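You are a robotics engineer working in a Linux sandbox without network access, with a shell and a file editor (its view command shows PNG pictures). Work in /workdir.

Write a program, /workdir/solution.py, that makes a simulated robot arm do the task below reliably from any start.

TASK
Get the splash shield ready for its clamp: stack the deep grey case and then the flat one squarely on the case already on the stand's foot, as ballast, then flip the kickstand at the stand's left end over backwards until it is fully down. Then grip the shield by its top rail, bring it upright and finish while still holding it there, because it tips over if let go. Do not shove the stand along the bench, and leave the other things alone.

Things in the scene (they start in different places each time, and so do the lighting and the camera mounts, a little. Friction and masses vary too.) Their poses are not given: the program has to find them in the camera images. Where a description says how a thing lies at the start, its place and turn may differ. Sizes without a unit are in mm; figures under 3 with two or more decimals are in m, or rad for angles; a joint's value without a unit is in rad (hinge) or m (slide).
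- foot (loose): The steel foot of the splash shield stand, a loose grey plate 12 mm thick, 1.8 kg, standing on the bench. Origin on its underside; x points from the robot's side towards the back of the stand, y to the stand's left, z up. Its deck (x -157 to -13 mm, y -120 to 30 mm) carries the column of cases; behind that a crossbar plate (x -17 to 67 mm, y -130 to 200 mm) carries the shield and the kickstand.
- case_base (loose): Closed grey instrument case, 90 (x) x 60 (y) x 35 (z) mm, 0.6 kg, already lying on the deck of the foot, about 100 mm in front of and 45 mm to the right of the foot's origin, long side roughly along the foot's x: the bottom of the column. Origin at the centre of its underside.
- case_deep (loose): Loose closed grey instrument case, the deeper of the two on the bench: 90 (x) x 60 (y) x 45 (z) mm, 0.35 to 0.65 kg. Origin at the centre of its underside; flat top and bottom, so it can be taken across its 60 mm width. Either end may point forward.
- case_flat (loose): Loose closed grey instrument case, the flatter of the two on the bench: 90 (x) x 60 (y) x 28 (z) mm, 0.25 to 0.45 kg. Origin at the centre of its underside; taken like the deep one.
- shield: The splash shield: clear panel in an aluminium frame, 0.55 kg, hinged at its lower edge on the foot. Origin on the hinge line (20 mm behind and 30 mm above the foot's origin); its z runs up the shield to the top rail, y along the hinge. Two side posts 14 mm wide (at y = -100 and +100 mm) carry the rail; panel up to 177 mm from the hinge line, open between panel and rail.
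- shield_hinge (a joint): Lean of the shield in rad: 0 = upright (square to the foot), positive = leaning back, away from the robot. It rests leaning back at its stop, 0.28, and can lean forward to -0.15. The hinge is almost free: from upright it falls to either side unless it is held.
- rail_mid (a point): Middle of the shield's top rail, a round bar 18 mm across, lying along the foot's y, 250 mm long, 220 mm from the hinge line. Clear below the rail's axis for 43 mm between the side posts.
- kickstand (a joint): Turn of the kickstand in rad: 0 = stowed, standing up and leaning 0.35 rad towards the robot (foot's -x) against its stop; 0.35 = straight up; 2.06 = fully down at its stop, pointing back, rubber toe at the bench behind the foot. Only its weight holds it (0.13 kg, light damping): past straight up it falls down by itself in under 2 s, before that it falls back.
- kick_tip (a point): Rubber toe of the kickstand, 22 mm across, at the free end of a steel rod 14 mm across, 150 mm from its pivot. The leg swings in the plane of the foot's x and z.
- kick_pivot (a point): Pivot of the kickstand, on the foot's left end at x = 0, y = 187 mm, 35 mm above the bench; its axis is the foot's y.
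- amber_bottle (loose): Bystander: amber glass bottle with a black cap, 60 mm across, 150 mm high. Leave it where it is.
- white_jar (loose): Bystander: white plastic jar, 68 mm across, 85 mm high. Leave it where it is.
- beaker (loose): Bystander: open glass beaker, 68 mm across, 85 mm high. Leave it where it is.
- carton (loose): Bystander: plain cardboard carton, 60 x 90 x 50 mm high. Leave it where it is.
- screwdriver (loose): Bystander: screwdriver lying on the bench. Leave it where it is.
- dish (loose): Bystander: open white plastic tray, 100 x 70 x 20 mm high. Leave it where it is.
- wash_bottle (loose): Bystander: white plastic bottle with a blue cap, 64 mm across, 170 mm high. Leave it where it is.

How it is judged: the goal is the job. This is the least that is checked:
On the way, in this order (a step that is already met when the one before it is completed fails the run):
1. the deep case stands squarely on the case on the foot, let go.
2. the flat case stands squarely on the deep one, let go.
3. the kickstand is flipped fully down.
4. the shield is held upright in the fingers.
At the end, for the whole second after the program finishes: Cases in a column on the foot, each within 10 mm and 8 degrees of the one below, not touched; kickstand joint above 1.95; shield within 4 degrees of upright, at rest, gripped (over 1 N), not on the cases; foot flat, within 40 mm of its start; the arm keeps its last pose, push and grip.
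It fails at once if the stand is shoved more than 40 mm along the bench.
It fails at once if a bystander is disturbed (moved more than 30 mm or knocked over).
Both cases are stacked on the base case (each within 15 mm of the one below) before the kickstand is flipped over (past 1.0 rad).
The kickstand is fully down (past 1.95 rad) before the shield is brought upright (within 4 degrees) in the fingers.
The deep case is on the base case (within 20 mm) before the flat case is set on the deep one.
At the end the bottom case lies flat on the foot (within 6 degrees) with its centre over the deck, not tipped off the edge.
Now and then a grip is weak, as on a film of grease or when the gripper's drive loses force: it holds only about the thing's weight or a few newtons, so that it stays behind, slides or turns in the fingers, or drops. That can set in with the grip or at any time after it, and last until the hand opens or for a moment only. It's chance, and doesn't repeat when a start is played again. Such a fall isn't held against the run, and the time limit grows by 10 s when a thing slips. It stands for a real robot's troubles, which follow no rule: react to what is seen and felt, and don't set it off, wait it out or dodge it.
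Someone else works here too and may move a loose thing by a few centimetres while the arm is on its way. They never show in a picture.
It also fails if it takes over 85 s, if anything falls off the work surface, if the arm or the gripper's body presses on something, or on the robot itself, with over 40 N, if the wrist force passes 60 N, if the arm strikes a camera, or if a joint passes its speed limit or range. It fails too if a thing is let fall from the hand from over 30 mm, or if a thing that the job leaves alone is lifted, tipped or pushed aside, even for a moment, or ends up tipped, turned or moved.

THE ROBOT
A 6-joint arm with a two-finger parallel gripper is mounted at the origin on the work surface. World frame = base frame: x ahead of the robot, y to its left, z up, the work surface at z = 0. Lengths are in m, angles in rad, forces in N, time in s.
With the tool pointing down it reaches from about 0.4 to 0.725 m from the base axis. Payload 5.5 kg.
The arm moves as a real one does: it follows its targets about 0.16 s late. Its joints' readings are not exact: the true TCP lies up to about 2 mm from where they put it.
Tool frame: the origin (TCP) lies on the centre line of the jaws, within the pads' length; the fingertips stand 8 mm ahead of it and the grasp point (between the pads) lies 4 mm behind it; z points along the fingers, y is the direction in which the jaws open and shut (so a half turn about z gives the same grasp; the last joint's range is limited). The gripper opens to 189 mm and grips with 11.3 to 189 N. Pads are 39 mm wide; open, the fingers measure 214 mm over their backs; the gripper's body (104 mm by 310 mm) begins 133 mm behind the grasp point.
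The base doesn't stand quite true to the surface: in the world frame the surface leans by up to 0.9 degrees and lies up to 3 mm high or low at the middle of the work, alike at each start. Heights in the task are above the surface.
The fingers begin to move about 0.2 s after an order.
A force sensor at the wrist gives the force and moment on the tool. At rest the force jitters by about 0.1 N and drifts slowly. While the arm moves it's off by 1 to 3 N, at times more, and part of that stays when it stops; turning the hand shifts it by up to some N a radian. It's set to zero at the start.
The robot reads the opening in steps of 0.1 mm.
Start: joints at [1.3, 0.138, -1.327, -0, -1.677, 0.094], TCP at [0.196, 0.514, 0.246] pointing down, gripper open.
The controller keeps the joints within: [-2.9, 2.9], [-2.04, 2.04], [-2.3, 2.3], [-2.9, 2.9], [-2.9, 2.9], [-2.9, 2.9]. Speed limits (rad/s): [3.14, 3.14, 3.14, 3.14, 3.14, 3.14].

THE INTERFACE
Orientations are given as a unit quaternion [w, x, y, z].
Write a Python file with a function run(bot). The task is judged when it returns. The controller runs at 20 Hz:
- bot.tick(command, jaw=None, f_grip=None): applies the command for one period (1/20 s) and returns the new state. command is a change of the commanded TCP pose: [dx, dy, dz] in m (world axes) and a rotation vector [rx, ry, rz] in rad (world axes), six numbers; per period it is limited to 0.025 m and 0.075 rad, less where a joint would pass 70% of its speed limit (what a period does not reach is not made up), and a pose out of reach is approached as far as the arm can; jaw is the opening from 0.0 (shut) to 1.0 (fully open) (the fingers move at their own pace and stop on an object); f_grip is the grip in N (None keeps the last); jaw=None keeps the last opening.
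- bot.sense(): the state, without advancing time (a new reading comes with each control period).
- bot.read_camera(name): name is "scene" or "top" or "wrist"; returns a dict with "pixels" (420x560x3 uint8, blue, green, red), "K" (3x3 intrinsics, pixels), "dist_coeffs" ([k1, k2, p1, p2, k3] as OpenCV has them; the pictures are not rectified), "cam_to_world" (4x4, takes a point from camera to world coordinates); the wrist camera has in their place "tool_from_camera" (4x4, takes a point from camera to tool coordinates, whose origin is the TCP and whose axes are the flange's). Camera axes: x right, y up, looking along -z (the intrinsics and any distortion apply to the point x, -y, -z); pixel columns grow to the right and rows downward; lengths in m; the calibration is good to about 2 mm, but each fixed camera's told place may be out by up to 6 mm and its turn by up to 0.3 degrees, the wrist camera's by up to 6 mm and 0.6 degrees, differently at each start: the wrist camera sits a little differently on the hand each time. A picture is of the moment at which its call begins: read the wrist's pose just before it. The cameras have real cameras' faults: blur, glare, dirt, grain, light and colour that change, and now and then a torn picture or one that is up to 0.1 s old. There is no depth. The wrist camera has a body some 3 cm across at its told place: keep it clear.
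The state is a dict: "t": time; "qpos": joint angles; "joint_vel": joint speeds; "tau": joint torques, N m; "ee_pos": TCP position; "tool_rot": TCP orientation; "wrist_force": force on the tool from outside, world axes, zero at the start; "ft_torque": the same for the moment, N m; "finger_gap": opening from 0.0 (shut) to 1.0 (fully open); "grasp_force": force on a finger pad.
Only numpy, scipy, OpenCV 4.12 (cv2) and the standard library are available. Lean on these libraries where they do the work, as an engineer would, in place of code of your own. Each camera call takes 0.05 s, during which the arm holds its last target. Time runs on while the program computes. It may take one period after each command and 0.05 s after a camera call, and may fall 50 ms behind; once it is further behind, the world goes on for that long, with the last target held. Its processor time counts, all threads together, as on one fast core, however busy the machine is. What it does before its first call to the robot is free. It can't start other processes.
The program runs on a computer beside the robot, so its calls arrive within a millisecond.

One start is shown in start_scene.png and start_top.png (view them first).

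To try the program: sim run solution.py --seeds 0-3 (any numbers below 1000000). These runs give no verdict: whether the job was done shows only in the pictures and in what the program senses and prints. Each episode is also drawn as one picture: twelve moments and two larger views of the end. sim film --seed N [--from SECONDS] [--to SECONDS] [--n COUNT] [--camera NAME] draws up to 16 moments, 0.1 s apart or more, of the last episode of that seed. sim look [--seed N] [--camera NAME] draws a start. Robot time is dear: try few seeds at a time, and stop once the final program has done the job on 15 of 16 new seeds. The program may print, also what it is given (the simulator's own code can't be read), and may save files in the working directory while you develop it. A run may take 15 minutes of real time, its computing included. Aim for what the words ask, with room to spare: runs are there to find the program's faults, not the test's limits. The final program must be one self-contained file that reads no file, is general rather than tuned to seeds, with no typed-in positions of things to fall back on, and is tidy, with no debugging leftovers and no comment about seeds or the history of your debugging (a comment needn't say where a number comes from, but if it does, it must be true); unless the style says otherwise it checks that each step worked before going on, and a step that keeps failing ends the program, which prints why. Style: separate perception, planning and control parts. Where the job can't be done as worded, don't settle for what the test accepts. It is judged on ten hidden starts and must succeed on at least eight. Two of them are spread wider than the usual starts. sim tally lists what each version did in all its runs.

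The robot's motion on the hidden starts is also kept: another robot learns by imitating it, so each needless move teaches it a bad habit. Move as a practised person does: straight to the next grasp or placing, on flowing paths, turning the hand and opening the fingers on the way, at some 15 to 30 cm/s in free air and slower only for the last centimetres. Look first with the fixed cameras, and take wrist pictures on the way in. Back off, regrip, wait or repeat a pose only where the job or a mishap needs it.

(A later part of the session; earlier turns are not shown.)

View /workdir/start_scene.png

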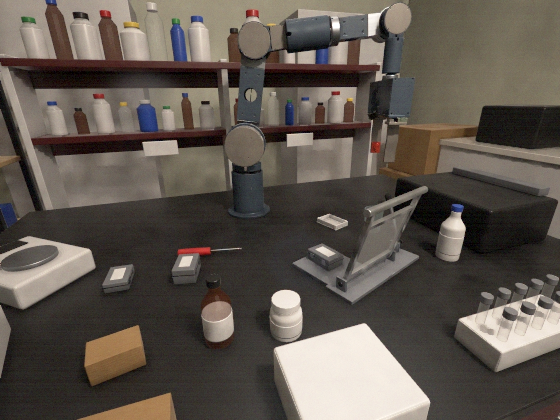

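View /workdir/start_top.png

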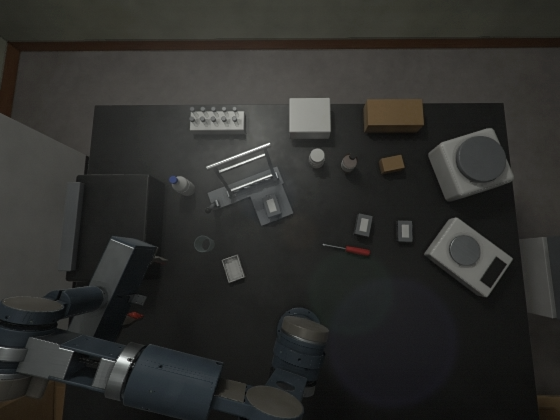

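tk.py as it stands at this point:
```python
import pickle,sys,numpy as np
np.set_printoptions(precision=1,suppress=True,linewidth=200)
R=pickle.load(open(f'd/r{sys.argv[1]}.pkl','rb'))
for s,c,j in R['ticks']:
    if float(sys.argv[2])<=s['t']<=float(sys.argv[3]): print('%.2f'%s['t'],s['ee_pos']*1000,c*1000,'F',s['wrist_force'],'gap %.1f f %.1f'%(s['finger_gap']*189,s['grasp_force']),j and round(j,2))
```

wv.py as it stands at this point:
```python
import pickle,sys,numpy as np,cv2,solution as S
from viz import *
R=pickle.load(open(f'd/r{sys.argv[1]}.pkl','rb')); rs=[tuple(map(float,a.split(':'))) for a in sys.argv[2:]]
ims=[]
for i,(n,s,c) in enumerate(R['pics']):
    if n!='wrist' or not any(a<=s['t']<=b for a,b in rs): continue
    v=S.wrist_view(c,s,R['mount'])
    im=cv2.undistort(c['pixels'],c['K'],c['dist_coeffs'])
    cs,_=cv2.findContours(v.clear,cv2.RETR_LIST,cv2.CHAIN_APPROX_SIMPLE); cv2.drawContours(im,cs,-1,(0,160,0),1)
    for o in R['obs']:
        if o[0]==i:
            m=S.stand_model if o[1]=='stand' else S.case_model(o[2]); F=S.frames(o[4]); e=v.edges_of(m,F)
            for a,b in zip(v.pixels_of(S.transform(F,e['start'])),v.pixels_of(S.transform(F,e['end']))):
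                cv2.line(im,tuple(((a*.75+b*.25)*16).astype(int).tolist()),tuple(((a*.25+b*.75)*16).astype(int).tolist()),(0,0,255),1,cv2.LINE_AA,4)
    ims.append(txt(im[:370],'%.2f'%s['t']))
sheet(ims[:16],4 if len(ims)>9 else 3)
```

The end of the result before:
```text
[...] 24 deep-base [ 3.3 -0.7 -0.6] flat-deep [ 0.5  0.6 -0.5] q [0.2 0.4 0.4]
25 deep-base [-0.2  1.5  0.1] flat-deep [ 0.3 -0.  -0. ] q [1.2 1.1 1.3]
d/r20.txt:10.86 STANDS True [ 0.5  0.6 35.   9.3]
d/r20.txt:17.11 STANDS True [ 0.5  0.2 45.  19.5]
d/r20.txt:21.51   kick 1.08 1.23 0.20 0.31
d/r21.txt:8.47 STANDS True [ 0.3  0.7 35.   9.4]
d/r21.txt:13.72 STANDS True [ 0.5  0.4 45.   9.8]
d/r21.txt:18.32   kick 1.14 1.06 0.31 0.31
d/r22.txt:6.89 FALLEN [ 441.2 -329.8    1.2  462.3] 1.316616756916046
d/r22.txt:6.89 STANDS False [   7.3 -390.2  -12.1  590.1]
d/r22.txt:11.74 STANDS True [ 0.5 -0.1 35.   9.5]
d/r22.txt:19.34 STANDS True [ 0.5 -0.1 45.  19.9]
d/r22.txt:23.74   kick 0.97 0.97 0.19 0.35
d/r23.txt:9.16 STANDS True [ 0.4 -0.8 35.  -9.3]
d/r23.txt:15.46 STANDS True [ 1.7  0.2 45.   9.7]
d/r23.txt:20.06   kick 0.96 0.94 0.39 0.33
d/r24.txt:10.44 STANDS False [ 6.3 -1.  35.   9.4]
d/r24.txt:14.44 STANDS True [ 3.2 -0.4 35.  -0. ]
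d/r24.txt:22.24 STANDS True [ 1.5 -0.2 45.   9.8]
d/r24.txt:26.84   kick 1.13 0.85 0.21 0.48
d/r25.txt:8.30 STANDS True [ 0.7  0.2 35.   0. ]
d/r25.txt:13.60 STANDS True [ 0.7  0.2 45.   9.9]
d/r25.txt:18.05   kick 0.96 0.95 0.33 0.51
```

```bash
cd /workdir; tail -12 d/r21.txt; python3 tk.py 21 18.8 24 | awk 'NR%3==0'; head -75 d/r24.txt | cut -c1-170;  python3 wv.py 24 4.3:5.2 6:6.1 7:7.1 8.4:9.1 10.2:10.7 14.2:14.5
```

View /workdir/pics/film_29_21.png

View /workdir/m.png

```text
14.57   obs stand sh 0.72 [ 0.3 -0.3  0. ] 0.86 True [523.6 207.5   1.1 285.7]
14.82   obs stand sh 0.64 [0.7 0.  3.6] 0.81 True [523.7 207.5   1.1 286.2]
15.07   obs stand sh 0.62 [ 0.7 -0.4  0. ] 0.75 True [523.8 207.5   1.1 286.2]
15.32   obs stand sh 0.62 [ 1.1 -0.4  0. ] 0.75 True [523.9 207.5   1.1 286.2]
15.57   obs stand sh 0.62 [1.6 0.  0. ] 0.78 True [524.  207.5   1.1 286.2]
15.82   obs stand sh 0.51 [1.7 0.4 0. ] 0.65 True [524.1 207.5   1.1 286.2]
17.12 PUSH_KICKSTAND None gap 82.1 f 0.1 lag [-17.8  -2.9   0.8   2.   -3.6] 
17.12 plan [ 601.6  230.3  279.6 1857.     0. ] (np.float64(0.0), 0, False) 1
18.17   obs stand sh 0.64 [ 1.5  0.  -5.1] 0.72 True [524.2 207.5   1.1 286.1]
18.32   obs stand sh 0.77 [ 1.  -0.5  0. ] 0.84 True [524.2 207.5   1.1 286.1]
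18.32   kick 1.14 1.06 0.31 0.31
18.32 REACH_RAIL True gap 82.1 f 0.0 lag [-31.2  31.5   1.1   0.6  -2.2] 
18.92 [601.2 231.7 245.3] [-0.  -0.  -0.5  0.  -0.1 -0. ] F [-0.3  0.3 -2.3] gap 82.1 f 0.0 0.0
19.07 [600.5 230.6 237.5] [0. 0. 0. 0. 0. 0.] F [ 0.   0.1 -0.4] gap 82.1 f 0.0 0.0
19.22 [599.9 230.2 236.2] [0. 0. 0. 0. 0. 0.] F [-0.2  0.6  0.1] gap 49.4 f 0.0 0.0
19.37 [599.8 230.1 236.1] [0. 0. 0. 0. 0. 0.] F [1.  1.5 1.3] gap 17.7 f 15.0 0.0
19.52 [599.5 230.  236.1] [ -2.4  -0.7   0.7   3.5 -11.8   0. ] F [2.6 4.8 5.9] gap 17.7 f 15.0 0.0
19.67 [595.5 227.4 237.3] [ -3.2  -1.    0.8   4.6 -15.7   0. ] F [1.  4.5 2.7] gap 17.7 f 15.0 0.0
19.82 [586.6 224.1 239.5] [ -3.3  -1.    0.6   4.6 -15.7   0. ] F [-0.4  5.3 -1.7] gap 17.7 f 15.0 0.0
19.97 [576.7 221.2 241.4] [ -3.3  -1.    0.4   4.6 -15.7   0. ] F [-0.2  5.2 -2.3] gap 17.7 f 15.0 0.0
20.12 [566.7 218.3 242.8] [ -3.3  -1.    0.2   4.6 -15.7  -0. ] F [-0.9  6.7 -4.5] gap 17.7 f 15.0 0.0
20.27 [556.7 215.4 243.7] [ -2.7  -0.8   0.1   3.7 -12.4  -0. ] F [-2.9  4.3 -3.1] gap 17.7 f 15.0 0.0
20.42 [548.4 213.  244. ] [-0. -0.  0.  0. -0.  0.] F [-3.5  5.6 -5.2] gap 17.7 f 15.0 0.0
20.57 [546.2 212.4 244. ] [0. 0. 0. 0. 0. 0.] F [-1.9  6.4 -1.6] gap 17.7 f 15.0 0.0
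20.72 [546.  212.4 244. ] [0. 0. 0. 0. 0. 0.] F [-1.9  6.9 -0.1] gap 17.7 f 15.0 0.0
20.92 [546.7 212.6 243.9] [ 2.5  0.7  0.  -3.5 11.9  0. ] F [-0.2 -1.6 15.5] gap 17.7 f 15.0 0.0
21.07 [551.7 212.9 243.8] [ 0.  0. -0. -0.  0.  0.] F [ 0.   7.9 11.7] gap 17.9 f 15.0 0.0
21.22 [553.8 213.4 243.7] [0. 0. 0. 0. 0. 0.] F [-0.3  6.9 11.8] gap 17.9 f 15.0 0.0
21.37 [554.  213.5 243.7] [0. 0. 0. 0. 0. 0.] F [-1.   6.3 10.7] gap 17.9 f 15.0 0.0
21.57 [553.4 213.2 243.8] [ -2.6  -0.8   0.1   3.5 -12.1   0. ] F [-0.3  7.2 -3.8] gap 17.9 f 15.0 0.0
21.72 [548.4 211.7 244. ] [-0. -0.  0.  0. -0.  0.] F [-0.7 -1.5 -5.4] gap 17.7 f 15.0 0.0
21.87 [546.2 211.6 244. ] [0. 0. 0. 0. 0. 0.] F [ 1.4 -3.  -5.8] gap 17.7 f 15.0 0.0
22.02 [545.8 212.5 244. ] [0. 0. 0. 0. 0. 0.] F [ 1.8 -3.9 -5. ] gap 17.7 f 15.0 0.0
22.22 [546.2 213.3 243.9] [ 2.6  0.8  0.  -3.7 12.5  0. ] F [  1.1 -10.2   9.1] gap 17.7 f 15.0 0.0
22.37 [551.1 215.  243.8] [ 0.   0.  -0.  -0.   0.2  0. ] F [0.8 1.5 7.7] gap 17.7 f 15.0 0.0
22.52 [553.5 215.7 243.7] [0. 0. 0. 0. 0. 0.] F [ 1.2 -1.2  7.5] gap 17.7 f 15.0 0.0
22.67 [553.7 215.8 243.7] [0. 0. 0. 0. 0. 0.] F [ 1.  -1.2  6.5] gap 17.7 f 15.0 0.0
22.87 [553.1 215.6 243.8] [ -2.6  -0.8   0.1   3.7 -12.5  -0. ] F [ 1.9  4.1 -9.9] gap 17.7 f 15.0 0.0
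23.02 [547.7 214.8 244. ] [-0.  -0.   0.   0.  -0.2  0. ] F [  0.1  -4.5 -11.9] gap 17.7 f 15.0 0.0
23.17 [545.2 214.6 244.1] [0. 0. 0. 0. 0. 0.] F [  0.1   0.7 -12.1] gap 17.7 f 15.0 0.0
23.32 [545.  214.5 244.1] [0. 0. 0. 0. 0. 0.] F [ -0.3   2.8 -13. ] gap 17.7 f 15.0 0.0
0.00 pair [ 569.5 -260.6    2.  1179. ] 2.51 [ 494.3 -411.6    1.7 1539.3] 2.49
0.00 plan [ 569.5 -260.6   94.  1179.     0. ] (np.float64(0.03), 0.03, False) 9
2.39   obs stand sh 0.54 [ 0.6 -5.1 -5.8] 0.60 True [585.9  59.    1.7 107.8]
2.64   obs stand sh 0.56 [ 0.5 -1.1  0. ] 0.68 True [586.3  58.2   1.7 107.8]
2.89   obs stand sh 0.69 [ 0.  -0.5  0. ] 0.67 True [586.3  57.9   1.7 107.8]
3.14   obs stand sh 0.74 [0.5 0.  4.9] 0.96 True [586.7  57.9   1.7 111.7]
3.14   obs base case sh 0.90 [ -7.    3.5 207. ] 0.21 [-13.   54.4 169.4] 0.19 False [491.7   4.1  13.7 -26.1]
3.39   obs stand sh 0.77 [ 0.  -0.9  0. ] 0.97 True [586.7  57.3   1.7 111.7]
3.39   obs base case sh 1.00 [ -5.2  -0.5 124.6] 0.22 [ -0.9 -38.2 142.4] 0.23 False [491.7   3.5  13.7 -26.1]
3.64   obs stand sh 0.62 [ 0.8 -0.8 -4.2] 0.80 True [587.   57.    1.7 110.2]
3.64   obs base case sh 1.00 [ 0.  -1.7 49. ] 0.30 [  0.4 -19.9  32.7] 0.30 False [492.    3.2  13.7 -26.1]
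4.29   obs deep case sh 0.70 [  -7.6    3.  -137.7] 0.10 [-28.5 -17.9  25. ] 0.48 False [ 570.1 -265.7    2.  1179. ]
4.44   obs deep case sh 1.00 [-6.6  2.2 35.7] 0.22 [-28.7 -18.9  11.9] 1.17 True [ 541.4 -284.6    2.  1191. ]
4.64   obs deep case sh 1.00 [ 1.   1.9 12.2] 0.50 [ 1.   1.9 12.2] 0.50 True [ 541.4 -284.5    2.  1191.8]
4.79   obs deep case sh 1.00 [ 0.6  1.6 12.1] 0.57 [ 0.6  1.6 12.1] 0.57 True [ 541.5 -284.3    2.  1193.1]
5.69 PICK True gap 60.2 f 19.9 lag [ 0.4  0.2  0.9  0.1 -0.7] 
5.69 plan [492.    3.2  98.6 -26.1   0. ] (np.float64(0.0), 0, False) 1
5.99    hand [  0.    0.  -27.9   0. ] False [  1.5   0.5 -27.9  -9.4] 0.30 [  3.3   0.  -22.    0. ] 0.45
6.24    hand [ -0.6   0.2 -27.9   0. ] False [ -0.7   0.2 -27.9   0. ] 1.12 [ -1.5   0.5 -29.2   0. ] 1.09
6.49    hand [ -0.6   0.2 -27.9   0. ] False [  1.4   0.7 -27.9   0. ] 0.33 [  2.7   0.2 -23.1   0. ] 0.41
6.74    hand [ -0.6   0.2 -27.9   0. ] False [  1.4   0.7 -27.9   0. ] 0.34 [  2.7   0.2 -23.1   0. ] 0.41
6.74   obs base case sh 0.80 [ 2.5 -2.2 40.6] 0.30 [ 2.5 -2.2 40.6] 0.30 False [492.    3.2  13.7 -26.1]
6.99    hand [ -0.6   0.2 -27.9   0. ] False [ -0.6   1.2 -27.9  -9.4] 0.34 [  3.    0.5 -22.    0. ] 0.40
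6.99   obs base case sh 1.00 [ 2.8 -2.4 39.4] 0.36 [ 2.8 -2.4 39.4] 0.36 True [494.8   0.8  13.7  13.2]
7.24    hand [ -0.6   0.2 -27.9   0. ] False [ -1.1   1.2 -27.9  -9.4] 0.36 [  3.2   0.5 -21.    0. ] 0.39
7.24   obs base case sh 1.00 [0.3 0.  0. ] 0.39 [0.3 0.  0. ] 0.39 True [495.    0.8  13.7  13.2]
7.49    hand [ -0.6   0.2 -27.9   0. ] False [ -1.1   1.4 -27.9  -9.4] 0.37 [ -1.1   1.5 -27.7   0. ] 0.36
7.49   obs base case sh 0.90 [  0.3   0.7 -12.4] 0.33 [  0.3   0.7 -12.4] 0.33 True [495.2   1.   13.7   8.5]
7.74    hand [ -0.6   0.2 -27.9   0. ] False [ -1.3   0.4 -27.9   0. ] 0.39 [ -2.4   1.  -32.8   0. ] 0.46
7.89    hand [ -2.4   1.  -32.8   0. ] True [ -1.6   0.2 -27.9   9.4] 0.44 [ -2.4   1.  -32.8   0. ] 0.56
8.19 feel False [498.6  -3.2  98.2] [-4.7 -6.  -6.6 -7.  -4.8 -3.9 -3.  -4.8 -5.1 -5.6]
10.14 feel True [497.7   0.3  76.2] [-5.5 -5.4 -5.6 -6.  -6.1 -5.6 -5.8 -5.7 -4.   8. ]
10.14 PLACE True gap 60.2 f 19.9 lag [0.1 0.2 2.1 0.  0.1] 
10.44   obs deep case sh 1.00 [ 6.2 -1.2  9.4] 0.47 [ 6.2 -1.2  9.4] 0.47 True [501.5  -0.   48.7  17.9]
10.44 LET_GO None gap 76.2 f 0.0 lag [ 0.4  0.  -0.3 -0.4  0.2] 
10.44 STANDS False [ 6.3 -1.  35.   9.4]
10.44 plan [501.5  -0.  140.7  17.9   0. ] (np.float64(0.0), 0, False) 1
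10.79   obs deep case sh 1.00 [-2.3  0.3  9.5] 0.64 [-2.3  0.3  9.5] 0.64 True [499.6   0.2  48.7  25.8]
10.94   obs deep case sh 1.00 [ -0.3   0.3 -10.5] 0.55 [-10.3   0.3 -10.5] 0.59 True [499.5   0.3  48.7  22.2]
11.84 PICK True gap 60.2 f 20.0 lag [ 0.3  0.4  0.9  0.4 -0.1] 
11.84 plan [495.2   1.   98.6   8.5   0. ] (np.float64(0.0), 0, False) 1
12.14    hand [ -1.5   0.3 -31.8   0. ] True [  0.    0.  -27.9  18.7] 0.53 [ -1.5   0.3 -31.8   0. ] 0.65
12.44 feel False [496.9   0.3  95.4] [  1.6   1.6  -1.3  -6.3 -10.4  -3.4  -3.5  -5.4  -4.7  -5.2]
14.14 feel True [496.9   0.9  77.3] [-6.3 -5.9 -5.3 -5.3 -5.  -5.2 -5.6 -5.4 -5.6  3.4]
14.14 PLACE True gap 60.0 f 20.0 lag [ 0.2  0.1  1.9  0.1 -0.1] 
14.44   obs deep case sh 1.00 [ 3.  -0.5  0. ] 0.43 [ 3.  -0.5  0. ] 0.43 True [498.3   0.6  48.7   8.5]
14.44 LET_GO None gap 76.2 f 0.0 lag [ 0.2  0.  -0.5  0.  -0.1] 
14.44 STANDS True [ 3.2 -0.4 35.  -0. ]
14.44 plan [ 494.9 -416.7   88.7 1539.3    0. ] (np.float64(0.03), 0, False) 6
14.79   obs stand sh 0.56 [ 2.1 -1.1  0. ] 0.32 [ 2.1 -1.1  0. ] 0.32 True [587.1  56.9   1.7 110.2]
14.79   obs deep case sh 1.00 [ 0.   0.5 -9.6] 0.48 [ 0.   0.5 -9.6] 0.48 True [498.3   1.   48.7   1.5]
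15.04   obs stand sh 0.56 [ 1.8 -1.2  0. ] 0.64 True [587.7  56.5   1.7 110.2]
15.04   obs deep case sh 1.00 [-2.3  0.3  0. ] 1.05 True [496.2   1.2  48.7   1.5]
15.29   obs stand sh 0.62 [ 1.2 -0.9  3.2] 0.31 [ 1.2 -0.9  3.2] 0.31 True [587.8  56.5   1.7 110.3]
15.29   obs deep case sh 0.70 [ 3.8 -0.9 11. ] 0.19 [ 27.7 -50.8  44.1] 0.38 False [496.2   1.2  48.7   1.5]
15.54   obs deep case sh 0.65 [ -0.6   0.6 -22.5] 0.24 [ 17.3  14.  101.4] 0.29 False [496.2   1.2  48.7   1.5]
15.79   obs deep case sh 1.00 [ -0.3   0.6 -11.5] 0.37 [ -0.3   0.6 -11.5] 0.37 True [496.2   1.3  48.7   1.1]
16.04   obs deep case sh 1.00 [ -0.6   0.9 -23.8] 0.35 [ -0.6   0.9 -23.8] 0.35 True [496.2   1.3  48.7   0.4]
16.29   obs deep case sh 0.60 [-2.3 -0.3 12.4] 0.28 [-2.3 -0.3 12.4] 0.28 False [496.2   1.3  48.7   0.4]
17.04   obs flat case sh 0.95 [  0.4  -2.5 -27.4] 0.41 [  0.4  -2.5 -27.4] 0.41 True [ 495.3 -419.2    1.7 1511.9]
17.19   obs flat case sh 1.00 [ 1.  -0.3 26.2] 0.49 [ 1.  -0.3 26.2] 0.49 True [ 496.1 -419.5    1.7 1532.8]
17.34   obs flat case sh 1.00 [ 0.3 -0.7  0. ] 0.49 [ 0.3 -0.7  0. ] 0.49 True [ 496.3 -419.9    1.7 1532.8]
18.24 PICK True gap 60.0 f 20.0 lag [ 0.4 -0.1  1.   0.  -0.5] 
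18.24 plan [496.2   1.3 138.7   0.4   0. ] (np.float64(0.0), 0, False) 1
18.54    hand [  0.   0. -23.   0.] False [ -0.3   1.  -23.   -9.8] 0.39 [  0.5   0.3 -19.7   0. ] 0.40
18.79    hand [ -0.2   0.4 -23.   -8. ] False [ -0.3   0.5 -23.   -9.8] 0.55 [  0.    0.3 -21.3   0. ] 0.55
19.04    hand [ -0.2   0.4 -23.   -8. ] False [ -0.2   0.4 -23.   -8. ] 0.36 [  0.3   0.2 -20.2  -8. ] 0.38
19.29    hand [ -0.2   0.4 -23.   -8. ] False [ -0.2   1.2 -23.   -8. ] 0.41 [ -0.2   1.2 -22.4  -8. ] 0.42
19.54    hand [ -0.2   0.4 -23.   -8. ] False [ -0.2   1.2 -23.   -8. ] 0.42 [ -0.2   1.2 -22.4  -8. ] 0.43
19.79    hand [ -0.2   0.4 -23.   -8. ] False [ -0.2   1.2 -23.   -8. ] 0.42 [ -0.2   1.2 -22.4  -8. ] 0.42
20.04    hand [ -1.4   0.4 -23.    1.1] False [ -1.5   0.4 -23.    1.8] 1.08 [ -1.8   0.4 -24.   -8. ] 1.08
20.04   obs deep case sh 0.90 [ -0.7   1.4 -65.4] 0.57 [ -0.7   1.4 -65.4] 0.57 True [496.1   1.4  48.7  -5.1]
20.29    hand [ -1.4   0.5 -23.    0.5] False [ -0.4   1.2 -23.   -8.8] 0.43 [ -0.3   1.2 -22.4   1.1] 0.42
20.29   obs deep case sh 1.00 [-0.3  1.3  0. ] 0.43 [-0.3  1.3  0. ] 0.43 True [496.1   1.5  48.7  -5.1]
20.54    hand [ -1.4   0.5 -23.    0.5] False [ -0.6   1.3 -23.   -9.3] 0.37 [ -0.3   1.3 -22.4   0.5] 0.37
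```

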